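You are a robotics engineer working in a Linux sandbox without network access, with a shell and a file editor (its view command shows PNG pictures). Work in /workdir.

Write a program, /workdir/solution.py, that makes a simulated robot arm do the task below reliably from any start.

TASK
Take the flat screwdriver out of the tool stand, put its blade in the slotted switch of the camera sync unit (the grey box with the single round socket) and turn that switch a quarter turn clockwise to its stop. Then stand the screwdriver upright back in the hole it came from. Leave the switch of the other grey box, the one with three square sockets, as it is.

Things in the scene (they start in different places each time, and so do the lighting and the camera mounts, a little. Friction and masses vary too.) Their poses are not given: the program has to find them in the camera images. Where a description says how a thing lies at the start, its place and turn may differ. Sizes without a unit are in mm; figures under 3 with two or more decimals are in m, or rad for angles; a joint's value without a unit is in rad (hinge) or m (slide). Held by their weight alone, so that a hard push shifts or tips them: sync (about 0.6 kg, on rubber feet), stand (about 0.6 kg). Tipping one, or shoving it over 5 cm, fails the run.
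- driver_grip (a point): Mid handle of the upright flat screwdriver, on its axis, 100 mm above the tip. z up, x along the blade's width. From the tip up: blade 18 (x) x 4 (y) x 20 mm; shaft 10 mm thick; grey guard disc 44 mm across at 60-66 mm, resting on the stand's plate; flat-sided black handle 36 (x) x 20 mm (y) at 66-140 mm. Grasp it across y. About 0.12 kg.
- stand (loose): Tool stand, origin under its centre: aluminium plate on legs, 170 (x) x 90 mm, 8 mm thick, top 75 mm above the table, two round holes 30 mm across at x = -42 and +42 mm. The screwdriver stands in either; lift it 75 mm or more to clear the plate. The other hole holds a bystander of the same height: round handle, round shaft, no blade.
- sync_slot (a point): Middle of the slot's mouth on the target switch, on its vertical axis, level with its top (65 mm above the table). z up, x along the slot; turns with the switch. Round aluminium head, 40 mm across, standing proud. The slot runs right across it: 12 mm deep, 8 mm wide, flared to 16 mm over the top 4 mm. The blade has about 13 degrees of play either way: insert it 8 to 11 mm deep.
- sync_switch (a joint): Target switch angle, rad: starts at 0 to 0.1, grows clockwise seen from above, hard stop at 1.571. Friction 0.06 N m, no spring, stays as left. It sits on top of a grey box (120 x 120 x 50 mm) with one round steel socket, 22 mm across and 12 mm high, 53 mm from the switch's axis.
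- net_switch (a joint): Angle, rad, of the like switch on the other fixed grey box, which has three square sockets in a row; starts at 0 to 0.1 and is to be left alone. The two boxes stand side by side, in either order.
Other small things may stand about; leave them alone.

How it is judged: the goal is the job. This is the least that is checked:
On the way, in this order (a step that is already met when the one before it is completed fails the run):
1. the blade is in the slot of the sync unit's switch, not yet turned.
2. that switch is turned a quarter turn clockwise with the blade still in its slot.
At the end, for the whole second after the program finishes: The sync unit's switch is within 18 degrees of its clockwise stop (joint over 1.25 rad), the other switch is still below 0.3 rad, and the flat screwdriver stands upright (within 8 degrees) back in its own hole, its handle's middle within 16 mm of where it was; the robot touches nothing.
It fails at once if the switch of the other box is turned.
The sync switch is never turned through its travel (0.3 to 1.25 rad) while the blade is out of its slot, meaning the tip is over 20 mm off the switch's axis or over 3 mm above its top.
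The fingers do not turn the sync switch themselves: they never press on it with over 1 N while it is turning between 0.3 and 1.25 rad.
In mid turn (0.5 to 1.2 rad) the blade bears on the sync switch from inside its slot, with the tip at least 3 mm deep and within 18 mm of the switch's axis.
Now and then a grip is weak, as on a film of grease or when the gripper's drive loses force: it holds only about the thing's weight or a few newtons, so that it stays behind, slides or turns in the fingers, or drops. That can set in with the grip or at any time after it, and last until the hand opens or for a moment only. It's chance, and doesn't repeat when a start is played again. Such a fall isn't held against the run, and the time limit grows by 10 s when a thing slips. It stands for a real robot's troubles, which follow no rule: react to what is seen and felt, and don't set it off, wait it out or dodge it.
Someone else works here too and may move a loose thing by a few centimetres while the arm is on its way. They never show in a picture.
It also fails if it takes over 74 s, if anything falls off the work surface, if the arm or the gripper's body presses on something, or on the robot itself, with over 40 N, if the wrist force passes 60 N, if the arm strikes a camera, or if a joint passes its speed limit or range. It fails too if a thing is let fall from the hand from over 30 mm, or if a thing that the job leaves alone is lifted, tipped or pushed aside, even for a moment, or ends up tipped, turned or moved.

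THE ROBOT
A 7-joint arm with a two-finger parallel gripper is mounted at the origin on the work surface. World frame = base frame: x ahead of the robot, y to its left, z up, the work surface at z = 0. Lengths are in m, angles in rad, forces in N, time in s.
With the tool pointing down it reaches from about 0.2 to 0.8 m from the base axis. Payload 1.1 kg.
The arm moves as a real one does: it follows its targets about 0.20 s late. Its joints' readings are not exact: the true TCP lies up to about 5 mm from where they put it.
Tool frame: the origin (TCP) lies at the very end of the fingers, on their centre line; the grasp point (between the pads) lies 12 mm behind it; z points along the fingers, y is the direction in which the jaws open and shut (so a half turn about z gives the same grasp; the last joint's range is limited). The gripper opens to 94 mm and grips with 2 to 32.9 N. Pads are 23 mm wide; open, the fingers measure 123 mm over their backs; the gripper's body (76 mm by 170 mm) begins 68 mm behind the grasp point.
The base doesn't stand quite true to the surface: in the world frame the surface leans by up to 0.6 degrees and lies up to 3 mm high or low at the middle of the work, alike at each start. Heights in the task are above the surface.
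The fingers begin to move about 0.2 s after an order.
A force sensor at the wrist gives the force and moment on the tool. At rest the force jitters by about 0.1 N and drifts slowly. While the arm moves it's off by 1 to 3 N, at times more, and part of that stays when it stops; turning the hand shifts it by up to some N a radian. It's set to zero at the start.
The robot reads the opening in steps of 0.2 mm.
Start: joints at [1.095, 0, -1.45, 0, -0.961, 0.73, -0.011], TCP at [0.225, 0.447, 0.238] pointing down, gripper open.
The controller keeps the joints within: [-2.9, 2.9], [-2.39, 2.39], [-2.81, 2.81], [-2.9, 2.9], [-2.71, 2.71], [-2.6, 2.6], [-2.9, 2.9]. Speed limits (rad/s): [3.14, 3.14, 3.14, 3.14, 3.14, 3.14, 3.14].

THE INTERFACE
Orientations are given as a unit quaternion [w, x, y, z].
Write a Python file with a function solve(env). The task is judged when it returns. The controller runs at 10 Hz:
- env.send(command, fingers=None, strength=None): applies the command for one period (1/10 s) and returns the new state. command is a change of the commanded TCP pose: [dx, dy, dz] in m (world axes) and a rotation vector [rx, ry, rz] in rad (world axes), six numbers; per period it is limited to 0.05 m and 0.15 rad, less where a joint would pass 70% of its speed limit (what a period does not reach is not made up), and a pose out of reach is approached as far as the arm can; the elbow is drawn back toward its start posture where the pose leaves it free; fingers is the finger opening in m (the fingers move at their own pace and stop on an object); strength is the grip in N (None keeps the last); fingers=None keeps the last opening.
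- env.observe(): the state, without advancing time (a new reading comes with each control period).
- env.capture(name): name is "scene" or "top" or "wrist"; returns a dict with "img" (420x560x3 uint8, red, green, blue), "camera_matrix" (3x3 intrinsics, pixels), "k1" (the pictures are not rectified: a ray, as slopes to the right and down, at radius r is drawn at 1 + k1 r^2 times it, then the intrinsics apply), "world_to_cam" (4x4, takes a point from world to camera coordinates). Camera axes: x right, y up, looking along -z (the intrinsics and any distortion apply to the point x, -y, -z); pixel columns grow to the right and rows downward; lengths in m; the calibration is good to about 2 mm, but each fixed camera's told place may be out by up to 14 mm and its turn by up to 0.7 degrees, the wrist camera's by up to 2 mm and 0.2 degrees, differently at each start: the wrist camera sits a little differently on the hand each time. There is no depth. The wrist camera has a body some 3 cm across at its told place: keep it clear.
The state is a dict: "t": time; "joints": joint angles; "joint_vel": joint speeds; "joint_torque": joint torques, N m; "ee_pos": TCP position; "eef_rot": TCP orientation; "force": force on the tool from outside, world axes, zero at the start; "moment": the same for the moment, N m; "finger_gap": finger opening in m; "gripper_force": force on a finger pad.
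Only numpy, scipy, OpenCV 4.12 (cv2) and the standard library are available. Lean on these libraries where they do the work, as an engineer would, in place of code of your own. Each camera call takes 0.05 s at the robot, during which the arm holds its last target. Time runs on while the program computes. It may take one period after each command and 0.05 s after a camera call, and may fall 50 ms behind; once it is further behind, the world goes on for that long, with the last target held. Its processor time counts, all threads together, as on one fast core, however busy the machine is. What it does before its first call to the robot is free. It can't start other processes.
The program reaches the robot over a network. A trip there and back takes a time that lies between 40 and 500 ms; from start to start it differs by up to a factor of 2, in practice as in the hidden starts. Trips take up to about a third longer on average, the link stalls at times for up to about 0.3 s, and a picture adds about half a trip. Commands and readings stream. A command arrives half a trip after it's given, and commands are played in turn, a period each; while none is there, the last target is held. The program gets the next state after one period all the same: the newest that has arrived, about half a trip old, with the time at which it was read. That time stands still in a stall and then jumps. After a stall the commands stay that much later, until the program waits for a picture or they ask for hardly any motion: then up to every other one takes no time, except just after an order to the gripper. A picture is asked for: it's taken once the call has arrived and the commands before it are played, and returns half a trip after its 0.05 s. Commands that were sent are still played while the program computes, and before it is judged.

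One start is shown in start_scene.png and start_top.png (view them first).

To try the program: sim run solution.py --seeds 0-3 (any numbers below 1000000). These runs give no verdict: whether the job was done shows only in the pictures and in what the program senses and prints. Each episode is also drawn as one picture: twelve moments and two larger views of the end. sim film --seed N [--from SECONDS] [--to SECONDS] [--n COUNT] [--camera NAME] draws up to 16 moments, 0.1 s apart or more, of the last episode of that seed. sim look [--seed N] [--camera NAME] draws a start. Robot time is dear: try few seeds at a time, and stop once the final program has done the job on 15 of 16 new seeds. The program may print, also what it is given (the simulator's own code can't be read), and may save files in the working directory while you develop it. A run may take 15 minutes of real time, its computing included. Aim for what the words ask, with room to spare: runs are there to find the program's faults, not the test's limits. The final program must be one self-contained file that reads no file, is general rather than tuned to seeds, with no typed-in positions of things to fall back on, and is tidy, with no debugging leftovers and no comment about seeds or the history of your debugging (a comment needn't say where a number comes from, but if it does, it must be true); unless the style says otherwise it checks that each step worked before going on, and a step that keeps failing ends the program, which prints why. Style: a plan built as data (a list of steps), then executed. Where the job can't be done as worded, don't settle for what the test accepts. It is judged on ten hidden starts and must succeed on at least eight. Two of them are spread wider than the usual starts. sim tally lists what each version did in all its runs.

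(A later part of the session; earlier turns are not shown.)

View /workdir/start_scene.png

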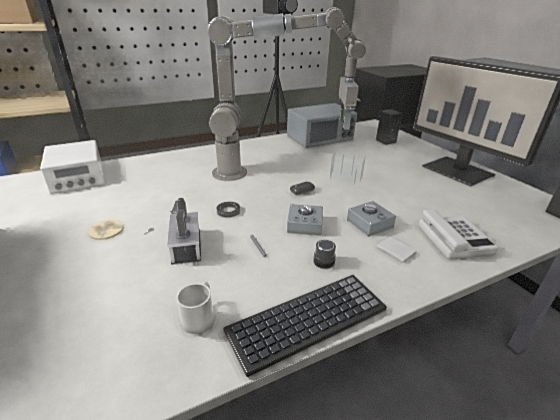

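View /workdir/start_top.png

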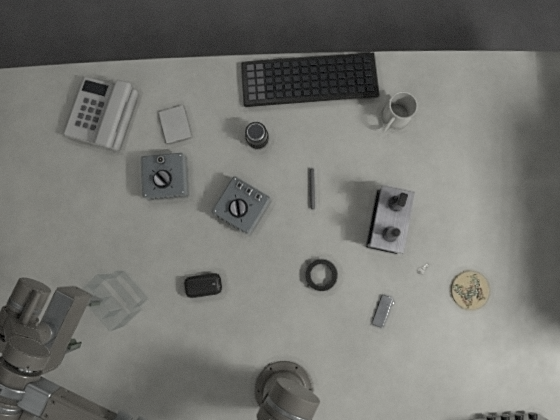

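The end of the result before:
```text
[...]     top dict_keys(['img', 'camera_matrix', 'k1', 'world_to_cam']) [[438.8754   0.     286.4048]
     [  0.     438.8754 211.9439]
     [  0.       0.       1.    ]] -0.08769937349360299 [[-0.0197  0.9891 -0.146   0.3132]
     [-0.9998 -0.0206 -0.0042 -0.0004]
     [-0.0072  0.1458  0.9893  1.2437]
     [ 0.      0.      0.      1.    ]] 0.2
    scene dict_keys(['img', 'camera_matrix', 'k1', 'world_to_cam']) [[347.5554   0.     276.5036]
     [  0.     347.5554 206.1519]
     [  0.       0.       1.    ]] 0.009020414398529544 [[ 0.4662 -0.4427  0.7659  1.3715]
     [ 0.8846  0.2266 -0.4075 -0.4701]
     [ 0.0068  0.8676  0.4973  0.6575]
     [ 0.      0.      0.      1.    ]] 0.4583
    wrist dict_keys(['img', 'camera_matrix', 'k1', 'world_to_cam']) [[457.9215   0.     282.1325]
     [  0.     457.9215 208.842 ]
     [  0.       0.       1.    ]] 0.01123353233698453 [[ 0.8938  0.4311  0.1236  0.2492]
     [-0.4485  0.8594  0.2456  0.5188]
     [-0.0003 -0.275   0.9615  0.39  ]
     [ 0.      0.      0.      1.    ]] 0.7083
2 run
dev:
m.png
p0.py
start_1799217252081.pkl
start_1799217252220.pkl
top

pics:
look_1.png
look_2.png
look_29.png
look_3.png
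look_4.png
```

```bash
cd /workdir; mkdir -p dev/wrist; for s in 0 1 2 3 4 5; do f=$(sim look --seed $s --camera wrist | awk '{print $2}'); mv $f dev/wrist/$s.png; done; for s in $(seq 24 59); do f=$(sim look --seed $s --camera top | awk '{print $2}'); mv $f dev/top/$s.png; done
python3 -c "
import cv2,numpy as np,pickle,glob
d=pickle.load(open(sorted(glob.glob('dev/start*'))[0],'rb'))
print(np.abs(d['top']['img'][...,::-1].astype(int)-cv2.imread('dev/top/0.png')).mean())
ims=[cv2.imread(f'dev/wrist/{s}.png') for s in range(6)]
cv2.imwrite('dev/m.png',np.vstack([np.hstack(ims[i*3:i*3+3]) for i in range(2)]))
ims=[cv2.imread(f'dev/top/{s}.png')[50:330,60:500] for s in range(12,36)]
cv2.imwrite('dev/m2.png',np.vstack([np.hstack(ims[i*4:i*4+4]) for i in range(6)]))
"
```

View /workdir/dev/m.png

View /workdir/dev/m2.png

```text
28.35792091836735
```

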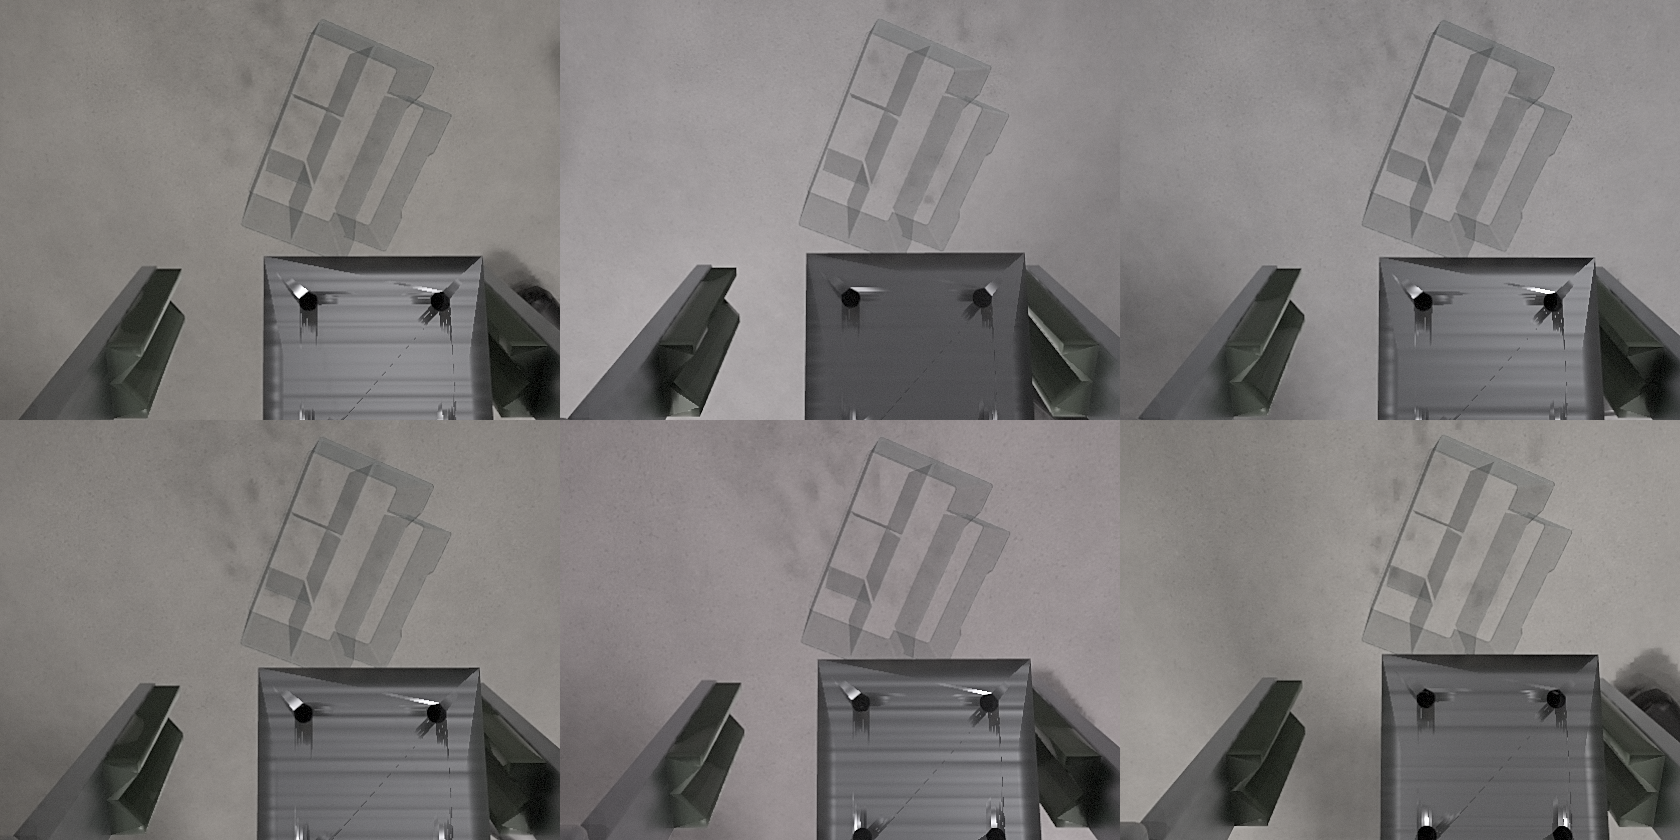

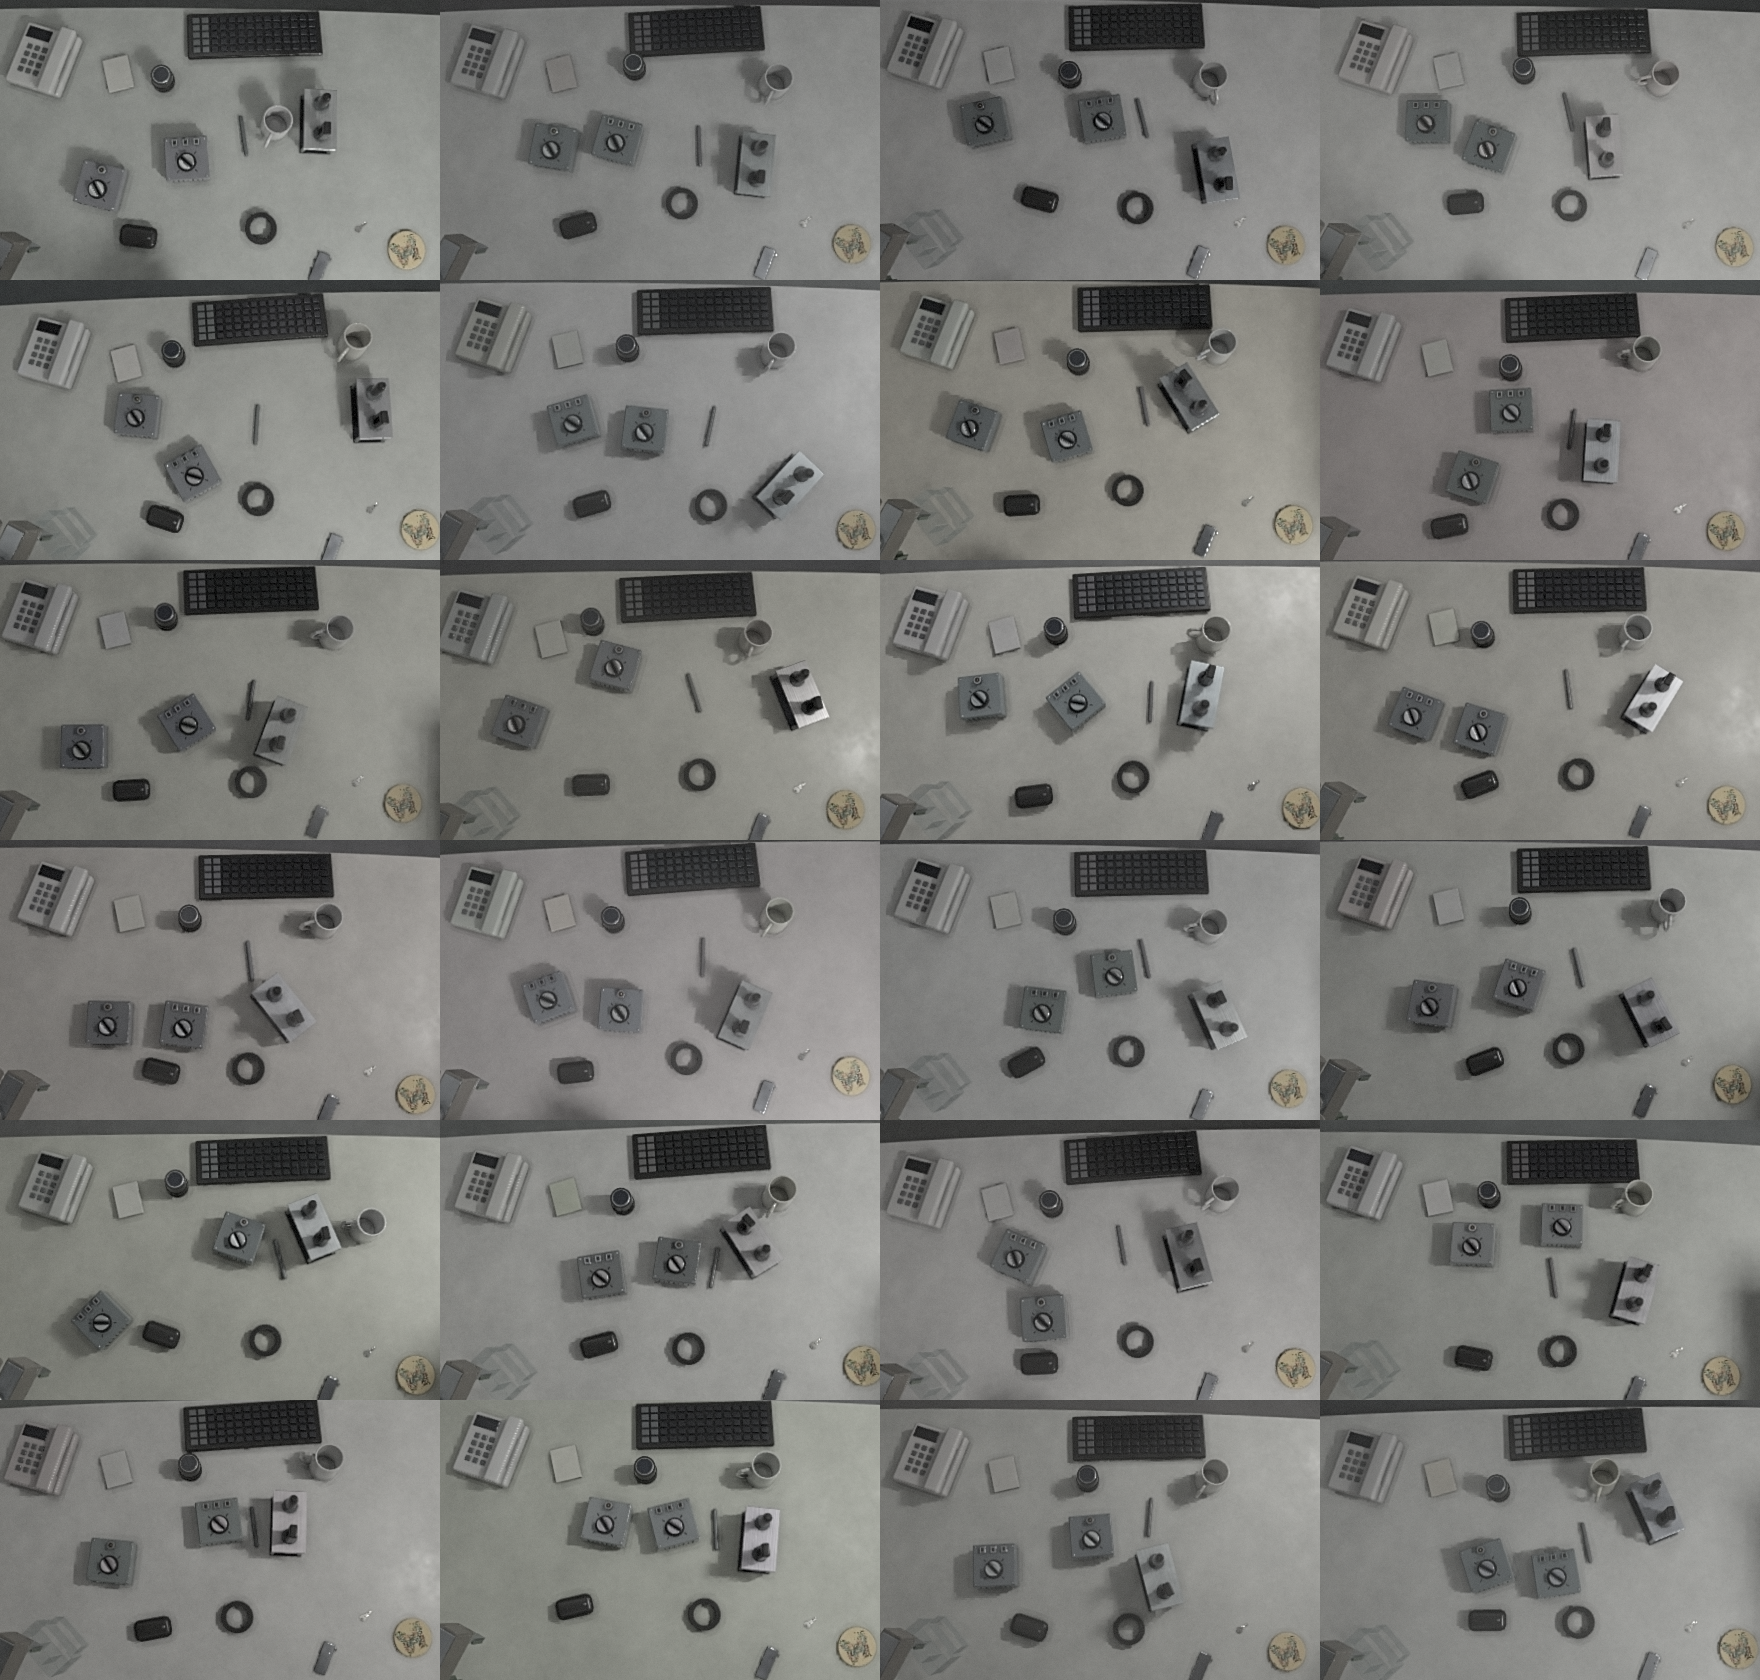

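```bash
cd /workdir; cat > dev/geo.py <<'E'
import numpy as np, cv2
class View:
    def __init__(s, shot):
        s.img=shot['img']; s.K=np.asarray(shot['camera_matrix'],float); s.k1=shot['k1']
        T=np.diag([1,-1,-1,1.])@shot['world_to_cam']
        s.R,s.t=T[:3,:3],T[:3,3]; s.eye=-s.R.T@s.t
        s.grey=cv2.cvtColor(s.img,cv2.COLOR_RGB2GRAY).astype(np.float32)
    def project(s,P):
        c=np.asarray(P)@s.R.T+s.t; n=c[...,:2]/c[...,2:]
        n=n*(1+s.k1*(n*n).sum(-1,keepdims=True))
        return n*s.K[[0,1],[0,1]]+s.K[:2,2]
    def back(s,uv,z):
        n=cv2.undistortPoints(np.array([[uv]],float),s.K,np.array([s.k1,0,0,0]))[0,0]
        d=s.R.T@np.r_[n,1]; return s.eye+d*(z-s.eye[2])/d[2]
    def ortho(s,c,z,half,res,img=None):
        a=np.arange(-half,half+res/2,res)
        X,Y=np.meshgrid(c[0]+a,c[1]+a)
        uv=s.project(np.dstack([X,Y,np.full_like(X,z)])).astype(np.float32)
        return cv2.remap(s.img if img is None else img,uv[...,0],uv[...,1],cv2.INTER_CUBIC)
E
cd dev; python3 -c "
import cv2,numpy as np,pickle,glob
from geo import *
for f in sorted(glob.glob('start*')):
    d=pickle.load(open(f,'rb'))
    e=[np.abs(d['top']['img'][...,::-1].astype(int)-cv2.imread(f'top/{s}.png')).mean() for s in (0,1)]
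    print(f,e)
    v=View(d['top'])
    if e[0]<e[1]:
        print(v.back((226,209),.065),v.back((162,208),.065),v.back((418,181),.155),v.back((403,153),.155))
    else: print(v.back((177,186),.065),v.back((253,178),.065),v.back((402,167),.155),v.back((403,198),.155))
"
```

```text
start_1799217252081.pkl [np.float64(28.35792091836735), np.float64(2.077488662131519)]
[0.56579166 0.30508969 0.065     ] [0.58341226 0.09463453 0.065     ] [ 0.58396358 -0.29383521  0.155     ] [ 0.5033916  -0.29143755  0.155     ]
start_1799217252220.pkl [np.float64(2.0106575963718822), np.float64(28.362424886621316)]
[0.51085576 0.1422114  0.065     ] [0.51579992 0.31564103 0.065     ] [ 0.56293163 -0.35160779  0.155     ] [ 0.63578621 -0.31723269  0.155     ]
```

```bash
cd /workdir; cat > dev/p1.py <<'E'
import numpy as np, pickle, time
from scipy.spatial.transform import Rotation as Rot
np.set_printoptions(precision=4,suppress=True,linewidth=160)
def down(phi):
    x=-np.array([np.cos(phi),np.sin(phi),0]); z=np.array([0,0,-1.])
    return Rot.from_matrix(np.c_[x,np.cross(z,x),z])
def solve(env):
    s=env.observe(); log=[]; shots=[]
    P=[s['ee_pos'].copy(),Rot.from_quat(s['eef_rot'],scalar_first=True)]
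    def send(c,**k):
        s=env.send(c,**k); log.append((P[0].copy(),P[1].as_rotvec(),s)); return s
    def move(p,phi,v=.3):
        p=np.array(p); R=down(phi); d=p-P[0]; r=(R*P[1].inv()).as_rotvec()
        n=int(max(np.linalg.norm(d)/v*15,np.linalg.norm(r)/1.0*15,4))
        u=np.diff((1-np.cos(np.linspace(0,np.pi,n+1)))/2)
        for w in u:
            P[0]=P[0]+d*w; P[1]=Rot.from_rotvec(r*w)*P[1]; send(np.r_[d*w,r*w])
        for i in range(7): s=send(np.zeros(6))
        print(s['t'],s['ee_pos']-p,(Rot.from_quat(s['eef_rot'],scalar_first=True)*R.inv()).as_rotvec(),s['force'],s['joints'])
    def shot(n='wrist'):
        c=env.capture(n); shots.append((c,env.observe()))
    def cam(xy,phi,z,back):
        move([xy[0]-back*np.cos(phi),xy[1]-back*np.sin(phi),z],phi); shot()
    sy=(.511,.142); dr=(.563,-.352)
    move([.25,.42,.28],1.0)
    cam((.516,.316),.6,.2,.05)
    cam(sy,.4,.2,.05); cam(sy,.4,.12,.05); cam(sy,-1.1,.2,.05)
    move([.5,.1,.28],0)
    cam((.585,-.325),0,.26,.05); cam(dr,0,.2,.06); cam(dr,0,.2,.02); cam(dr,1.2,.2,.06)
    shot('scene'); shot('top')
    pickle.dump((log,shots),open('/workdir/dev/p1.pkl','wb'))
E
sim run dev/p1.py --seeds 0; cd dev;  python3 -c "
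import cv2,numpy as np,pickle
log,sh=pickle.load(open('p1.pkl','rb'))
ims=[c['img'][...,::-1] for c,s in sh][:9]
cv2.imwrite('m.png',np.vstack([np.hstack(ims[i*3:i*3+3]) for i in range(3)]))
"
```

View /workdir/dev/m.png

```text
seed 0: ran (22.78 s)
  peaks (forces smoothed over 0.04 s; joint_speed as a share of its limit): {'wrist_N': 1.3, 'joint_speed': 0.39}
  printed:
    1.0167 [0.0001 0.0004 0.0004] [ 0.0012 -0.0006  0.0002] [ 0.7451  0.0078 -0.1769] [ 1.0233 -0.0312 -1.3926  0.0001 -0.9921  0.7868  0.0231]
    3.0167 [-0.0002  0.0005  0.0012] [ 0.0011 -0.0016  0.0003] [ 2.7652 -1.57    0.0608] [ 0.5363  0.1614 -1.3681  0.0001 -0.8833  0.7269 -0.0641]
    4.825 [0.0006 0.0007 0.0007] [ 0.0006 -0.0019  0.0004] [ 3.644  -2.1327 -0.2689] [ 0.2478 -0.0447 -1.5711  0.0001 -0.9595  0.6537 -0.1527]
    6.25 [0.0005 0.0004 0.0019] [ 0.0009 -0.0031 -0.    ] [ 3.7246 -2.2517 -0.1778] [ 0.2472 -0.0025 -1.6989  0.0001 -0.9012  0.5408 -0.1528]
    9.45 [0.0003 0.0002 0.0005] [-0.0014 -0.0008 -0.0003] [  3.1784 -11.2874  -0.0396] [ 0.3562  0.0731 -1.4596 -0.0015 -0.9143  0.6943  1.4564]
    12.075 [0.0002 0.0005 0.0004] [-0.0013 -0.0012  0.0003] [ 5.2575 -4.4482 -0.4038] [ 0.1891  0.0277 -1.3382 -0.0016 -0.9681  0.8067  0.1884]
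    14.875 [0.0002 0.0006 0.0011] [-0.0002 -0.002   0.0003] [ 5.0358 -4.6331 -0.3101] [-0.5538  0.3558 -1.0339  0.0008 -0.8289  0.9213 -0.5539]
    16.2833 [0.0008 0.0003 0.0013] [-0.0004 -0.0025  0.0002] [ 4.9401 -4.4874 -0.0302] [-0.6187  0.3278 -1.1865  0.0011 -0.8191  0.8059 -0.6188]
    17.6917 [-0.0001  0.0003  0.0012] [-0.0003 -0.0023 -0.0003] [ 4.5085 -4.7446 -0.6039] [-0.5836  0.4231 -1.0754  0.0011 -0.785   0.8561 -0.5833]
    20.5 [0.0003 0.0005 0.0009] [ 0.001  -0.0004  0.0002] [-0.445   0.0124 -0.2116] [-0.6533  0.5189 -0.9597  0.0011 -0.7469  0.9165 -1.8535]
seed 0 drawn, picture: /workdir/pics/film_3_0.png
1 run
```

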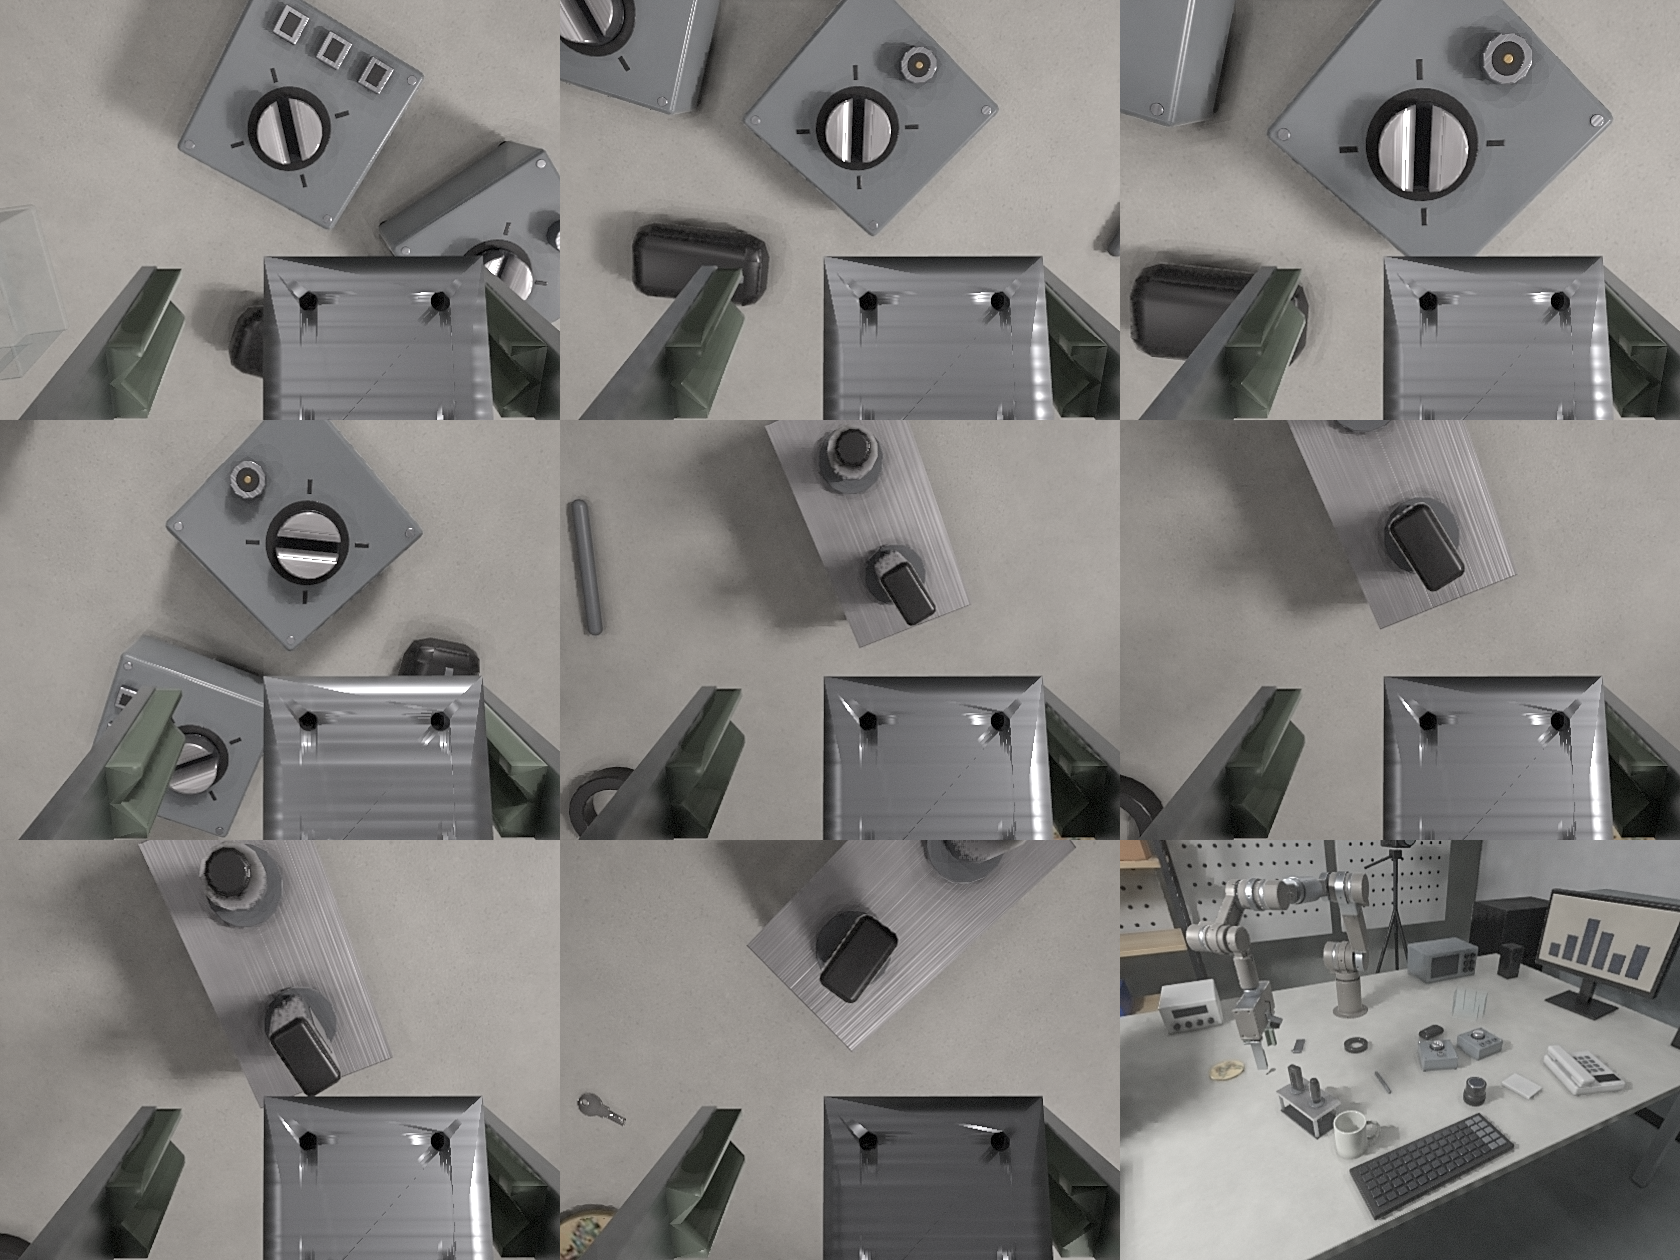

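```bash
cd /workdir/dev; python3 -c "
import cv2,numpy as np,pickle
from geo import *
np.set_printoptions(precision=4,suppress=True,linewidth=160)
log,sh=pickle.load(open('p1.pkl','rb'))
V=[View(c) for c,s in sh]
ims=[]
for i,uv,z in [(2,(303,145),.05),(3,(307,122),.05),(0,(289,129),.05),(4,(335,152),.075),(5,(303,118),.075),(6,(300,185),.075)]:
    c=V[i].back(uv,z); print(c)
    ims.append(V[i].ortho(c,z,.08,.00025)[...,::-1])
cv2.imwrite('m.png',np.vstack([np.hstack(ims[i*3:i*3+3]) for i in range(2)]))
for p,r,s in log[:62]: print(round(s['t'],3),p,s['ee_pos'],s['force'],s['moment'])
"
```

View /workdir/dev/m.png

```text
[0.5064 0.1404 0.05  ]
[0.5054 0.141  0.05  ]
[0.5079 0.318  0.05  ]
[ 0.5589 -0.3534  0.075 ]
[ 0.5569 -0.3539  0.075 ]
[ 0.5554 -0.3524  0.075 ]
0.017 [0.2281 0.4425 0.2439] [0.2243 0.4463 0.2377] [0.0796 0.0139 0.0101] [ 0.0003  0.0106 -0.0003]
0.117 [0.2372 0.4332 0.2588] [0.2243 0.4463 0.2377] [ 0.0852 -0.0009 -0.0113] [ 0.0039 -0.001  -0.0067]
0.217 [0.2462 0.4239 0.2738] [0.2243 0.4463 0.2377] [-0.0331  0.0354  0.0001] [-0.0039 -0.0059  0.0039]
0.317 [0.25 0.42 0.28] [0.225  0.4442 0.2391] [-0.6608  0.5321 -0.1152] [ 0.0263  0.0358 -0.008 ]
0.417 [0.25 0.42 0.28] [0.2307 0.4381 0.2491] [-1.2341  0.125  -0.6506] [ 0.0183  0.0169 -0.0041]
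0.517 [0.25 0.42 0.28] [0.2396 0.431  0.2641] [ 0.4542  0.2194 -0.5417] [-0.0033 -0.0218  0.0012]
0.617 [0.25 0.42 0.28] [0.2465 0.4253 0.2752] [ 0.1254 -0.0345  0.0836] [-0.0287 -0.0338  0.0014]
0.717 [0.25 0.42 0.28] [0.2494 0.4222 0.2794] [ 0.1957 -0.3138 -0.0737] [-0.0057 -0.012   0.006 ]
0.817 [0.25 0.42 0.28] [0.2501 0.4208 0.2801] [0.2113 0.027  0.002 ] [ 0.005  -0.0143  0.0009]
0.917 [0.25 0.42 0.28] [0.2501 0.4204 0.2803] [ 0.6424  0.0755 -0.1705] [-0.0019 -0.0185  0.0057]
1.017 [0.25 0.42 0.28] [0.2501 0.4204 0.2804] [ 0.7451  0.0078 -0.1769] [-0.001  -0.0266  0.0136]
1.117 [0.2533 0.4181 0.2788] [0.2501 0.4204 0.2805] [ 0.6446  0.191  -0.1279] [-0.0034 -0.0225  0.0058]
1.217 [0.2629 0.4124 0.2754] [0.2501 0.4204 0.2806] [ 0.8301  0.1088 -0.1475] [-0.003  -0.0228  0.0082]
1.317 [0.2783 0.4034 0.2699] [0.2502 0.4204 0.2806] [ 0.2513  0.1834 -0.2752] [ 0.0095 -0.0115  0.0063]
1.417 [0.2985 0.3914 0.2627] [0.2523 0.4191 0.2806] [-0.0205  0.4898 -0.7793] [0.0221 0.0153 0.0099]
1.517 [0.3225 0.3773 0.2542] [0.259  0.4159 0.2806] [ 0.5148  0.9488 -0.156 ] [0.0075 0.0198 0.0096]
1.617 [0.3488 0.3619 0.2448] [0.2707 0.409  0.2778] [0.2018 0.9934 0.722 ] [0.0083 0.001  0.0067]
1.717 [0.3759 0.3459 0.2352] [0.2869 0.3987 0.2732] [ 1.187   1.5481 -0.3973] [ 0.0039 -0.0047  0.0044]
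1.817 [0.4022 0.3304 0.2258] [0.308  0.3868 0.2678] [ 0.5882  0.3512 -0.7545] [ 0.0002 -0.0177  0.008 ]
1.917 [0.4262 0.3163 0.2173] [0.3322 0.373  0.2596] [ 2.5431 -0.2743  0.6536] [-0.0047 -0.037   0.0114]
2.017 [0.4465 0.3044 0.2101] [0.3581 0.3579 0.2502] [ 1.8514 -0.6393  0.4627] [-0.0082 -0.0475  0.0121]
2.117 [0.4619 0.2953 0.2046] [0.3832 0.3416 0.2387] [ 1.219  -1.0442  1.3764] [-0.0226 -0.0612  0.0094]
2.217 [0.4715 0.2897 0.2012] [0.4065 0.3256 0.2269] [ 0.8123 -2.1    -0.0374] [-0.0426 -0.0679  0.0156]
2.317 [0.4747 0.2878 0.2   ] [0.4286 0.3123 0.2187] [2.1744 0.3085 1.614 ] [-0.0471 -0.1043  0.0155]
2.417 [0.4747 0.2878 0.2   ] [0.4468 0.3013 0.2122] [ 3.316  -1.0054 -0.1296] [-0.0511 -0.1135  0.0182]
2.517 [0.4747 0.2878 0.2   ] [0.4606 0.2936 0.2073] [ 2.5464 -1.8579 -0.4634] [-0.0705 -0.1183  0.022 ]
2.617 [0.4747 0.2878 0.2   ] [0.469  0.2896 0.2039] [ 3.2007 -1.5298 -0.3992] [-0.0547 -0.1218  0.0201]
2.717 [0.4747 0.2878 0.2   ] [0.4726 0.2882 0.2022] [ 3.0421 -0.7416 -0.858 ] [-0.0472 -0.1019  0.0147]
2.817 [0.4747 0.2878 0.2   ] [0.4739 0.288  0.2016] [ 2.9108 -1.3309 -0.2179] [-0.042  -0.0993  0.0208]
2.917 [0.4747 0.2878 0.2   ] [0.4744 0.2882 0.2014] [ 3.0203 -1.2822 -0.2049] [-0.0458 -0.087   0.0298]
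3.017 [0.4747 0.2878 0.2   ] [0.4746 0.2882 0.2012] [ 2.7652 -1.57    0.0608] [-0.0434 -0.0853  0.0348]
3.433 [0.4744 0.2815 0.2   ] [0.4749 0.2882 0.2008] [ 2.9851 -1.3424 -0.1122] [-0.0518 -0.097   0.0241]
3.533 [0.4733 0.2636 0.2   ] [0.4749 0.2882 0.2008] [ 3.0008 -1.1939 -0.1281] [-0.0415 -0.0839  0.0234]
3.633 [0.4717 0.2368 0.2   ] [0.4752 0.2879 0.2008] [ 2.5198 -1.362  -0.7401] [-0.0362 -0.0819  0.0194]
3.733 [0.4698 0.2051 0.2   ] [0.4774 0.2855 0.2009] [ 2.9581 -0.5551 -0.1615] [ 0.0176 -0.105   0.0268]
3.833 [0.468  0.1735 0.2   ] [0.4779 0.2743 0.2005] [ 3.9544 -0.7379  0.4779] [ 0.0204 -0.1144  0.0307]
3.933 [0.4664 0.1467 0.2   ] [0.4755 0.2527 0.2005] [ 2.0957 -0.2263 -1.1864] [-0.0175 -0.0884  0.0203]
4.033 [0.4653 0.1288 0.2   ] [0.4742 0.2256 0.2012] [ 2.3254 -0.9771  0.8704] [-0.0394 -0.1031  0.0239]
4.133 [0.4649 0.1225 0.2   ] [0.4727 0.1958 0.2016] [ 3.4767 -4.817  -0.4856] [-0.0642 -0.1164  0.0306]
4.233 [0.4649 0.1225 0.2   ] [0.471  0.1675 0.2019] [ 3.3965 -3.7037  0.5897] [-0.1155 -0.118   0.028 ]
4.333 [0.4649 0.1225 0.2   ] [0.4695 0.1451 0.202 ] [ 3.0605 -2.7605 -0.0824] [-0.1124 -0.1102  0.0277]
4.433 [0.4649 0.1225 0.2   ] [0.4683 0.1314 0.2018] [ 3.3309 -2.501  -0.0626] [-0.1111 -0.1245  0.0279]
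4.533 [0.4649 0.1225 0.2   ] [0.467  0.1256 0.2013] [ 4.0155 -2.082  -0.2345] [-0.0927 -0.1239  0.0347]
4.633 [0.4649 0.1225 0.2   ] [0.4663 0.1238 0.2009] [ 3.8003 -2.0944 -0.1457] [-0.076  -0.1168  0.0232]
4.733 [0.4649 0.1225 0.2   ] [0.4658 0.1234 0.2007] [ 3.7882 -2.2685  0.048 ] [-0.0684 -0.1165  0.0355]
4.825 [0.4649 0.1225 0.2   ] [0.4655 0.1232 0.2007] [ 3.644  -2.1327 -0.2689] [-0.0722 -0.1191  0.0348]
5.25 [0.4649 0.1225 0.1883] [0.4653 0.1229 0.2008] [ 3.5356 -2.4694 -0.1141] [-0.0747 -0.1162  0.0312]
5.35 [0.4649 0.1225 0.16  ] [0.4652 0.1229 0.2008] [ 3.7158 -2.0804  0.0633] [-0.0738 -0.1166  0.0361]
5.45 [0.4649 0.1225 0.1317] [0.4652 0.1229 0.2002] [ 3.6214 -2.3802  0.5396] [-0.075  -0.1263  0.0318]
5.55 [0.4649 0.1225 0.12  ] [0.4645 0.1227 0.1942] [ 3.5461 -1.7869  1.7735] [-0.0683 -0.1057  0.0334]
5.65 [0.4649 0.1225 0.12  ] [0.4657 0.123  0.1784] [ 3.1632 -2.2601  1.6194] [-0.0812 -0.1376  0.0371]
5.75 [0.4649 0.1225 0.12  ] [0.465  0.1228 0.1545] [ 4.1825 -3.0812  0.2746] [-0.0713 -0.1292  0.0399]
5.85 [0.4649 0.1225 0.12  ] [0.4638 0.1225 0.1353] [ 4.0486 -2.5909 -1.1327] [-0.0738 -0.12    0.0352]
5.95 [0.4649 0.1225 0.12  ] [0.464  0.1226 0.1263] [ 4.6062 -2.4012 -0.1839] [-0.0881 -0.125   0.0294]
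6.05 [0.4649 0.1225 0.12  ] [0.465  0.1228 0.1235] [ 3.7359 -2.0628 -0.0786] [-0.0697 -0.1254  0.0265]
6.15 [0.4649 0.1225 0.12  ] [0.4655 0.1229 0.1225] [ 3.8425 -1.9778 -0.1436] [-0.0622 -0.1292  0.032 ]
6.25 [0.4649 0.1225 0.12  ] [0.4655 0.1229 0.1219] [ 3.7246 -2.2517 -0.1778] [-0.0746 -0.1321  0.0277]
6.667 [0.4651 0.1229 0.1204] [0.4653 0.1229 0.1209] [ 3.9454 -2.1642 -0.0683] [-0.072  -0.1217  0.0313]
6.767 [0.4654 0.1238 0.1216] [0.4653 0.1229 0.1209] [ 3.8822 -2.1225 -0.0589] [-0.0659 -0.1202  0.0334]
6.867 [0.466  0.1254 0.1236] [0.4653 0.1229 0.1208] [ 3.8131 -2.0034 -0.0533] [-0.068  -0.1209  0.0352]
6.958 [0.4668 0.1276 0.1263] [0.4652 0.1229 0.1208] [ 3.5884 -2.238   0.0833] [-0.0744 -0.1232  0.0314]
7.067 [0.4678 0.1303 0.1298] [0.4652 0.1229 0.1205] [ 3.5881 -2.3837  0.1482] [-0.0798 -0.1221  0.0296]
```

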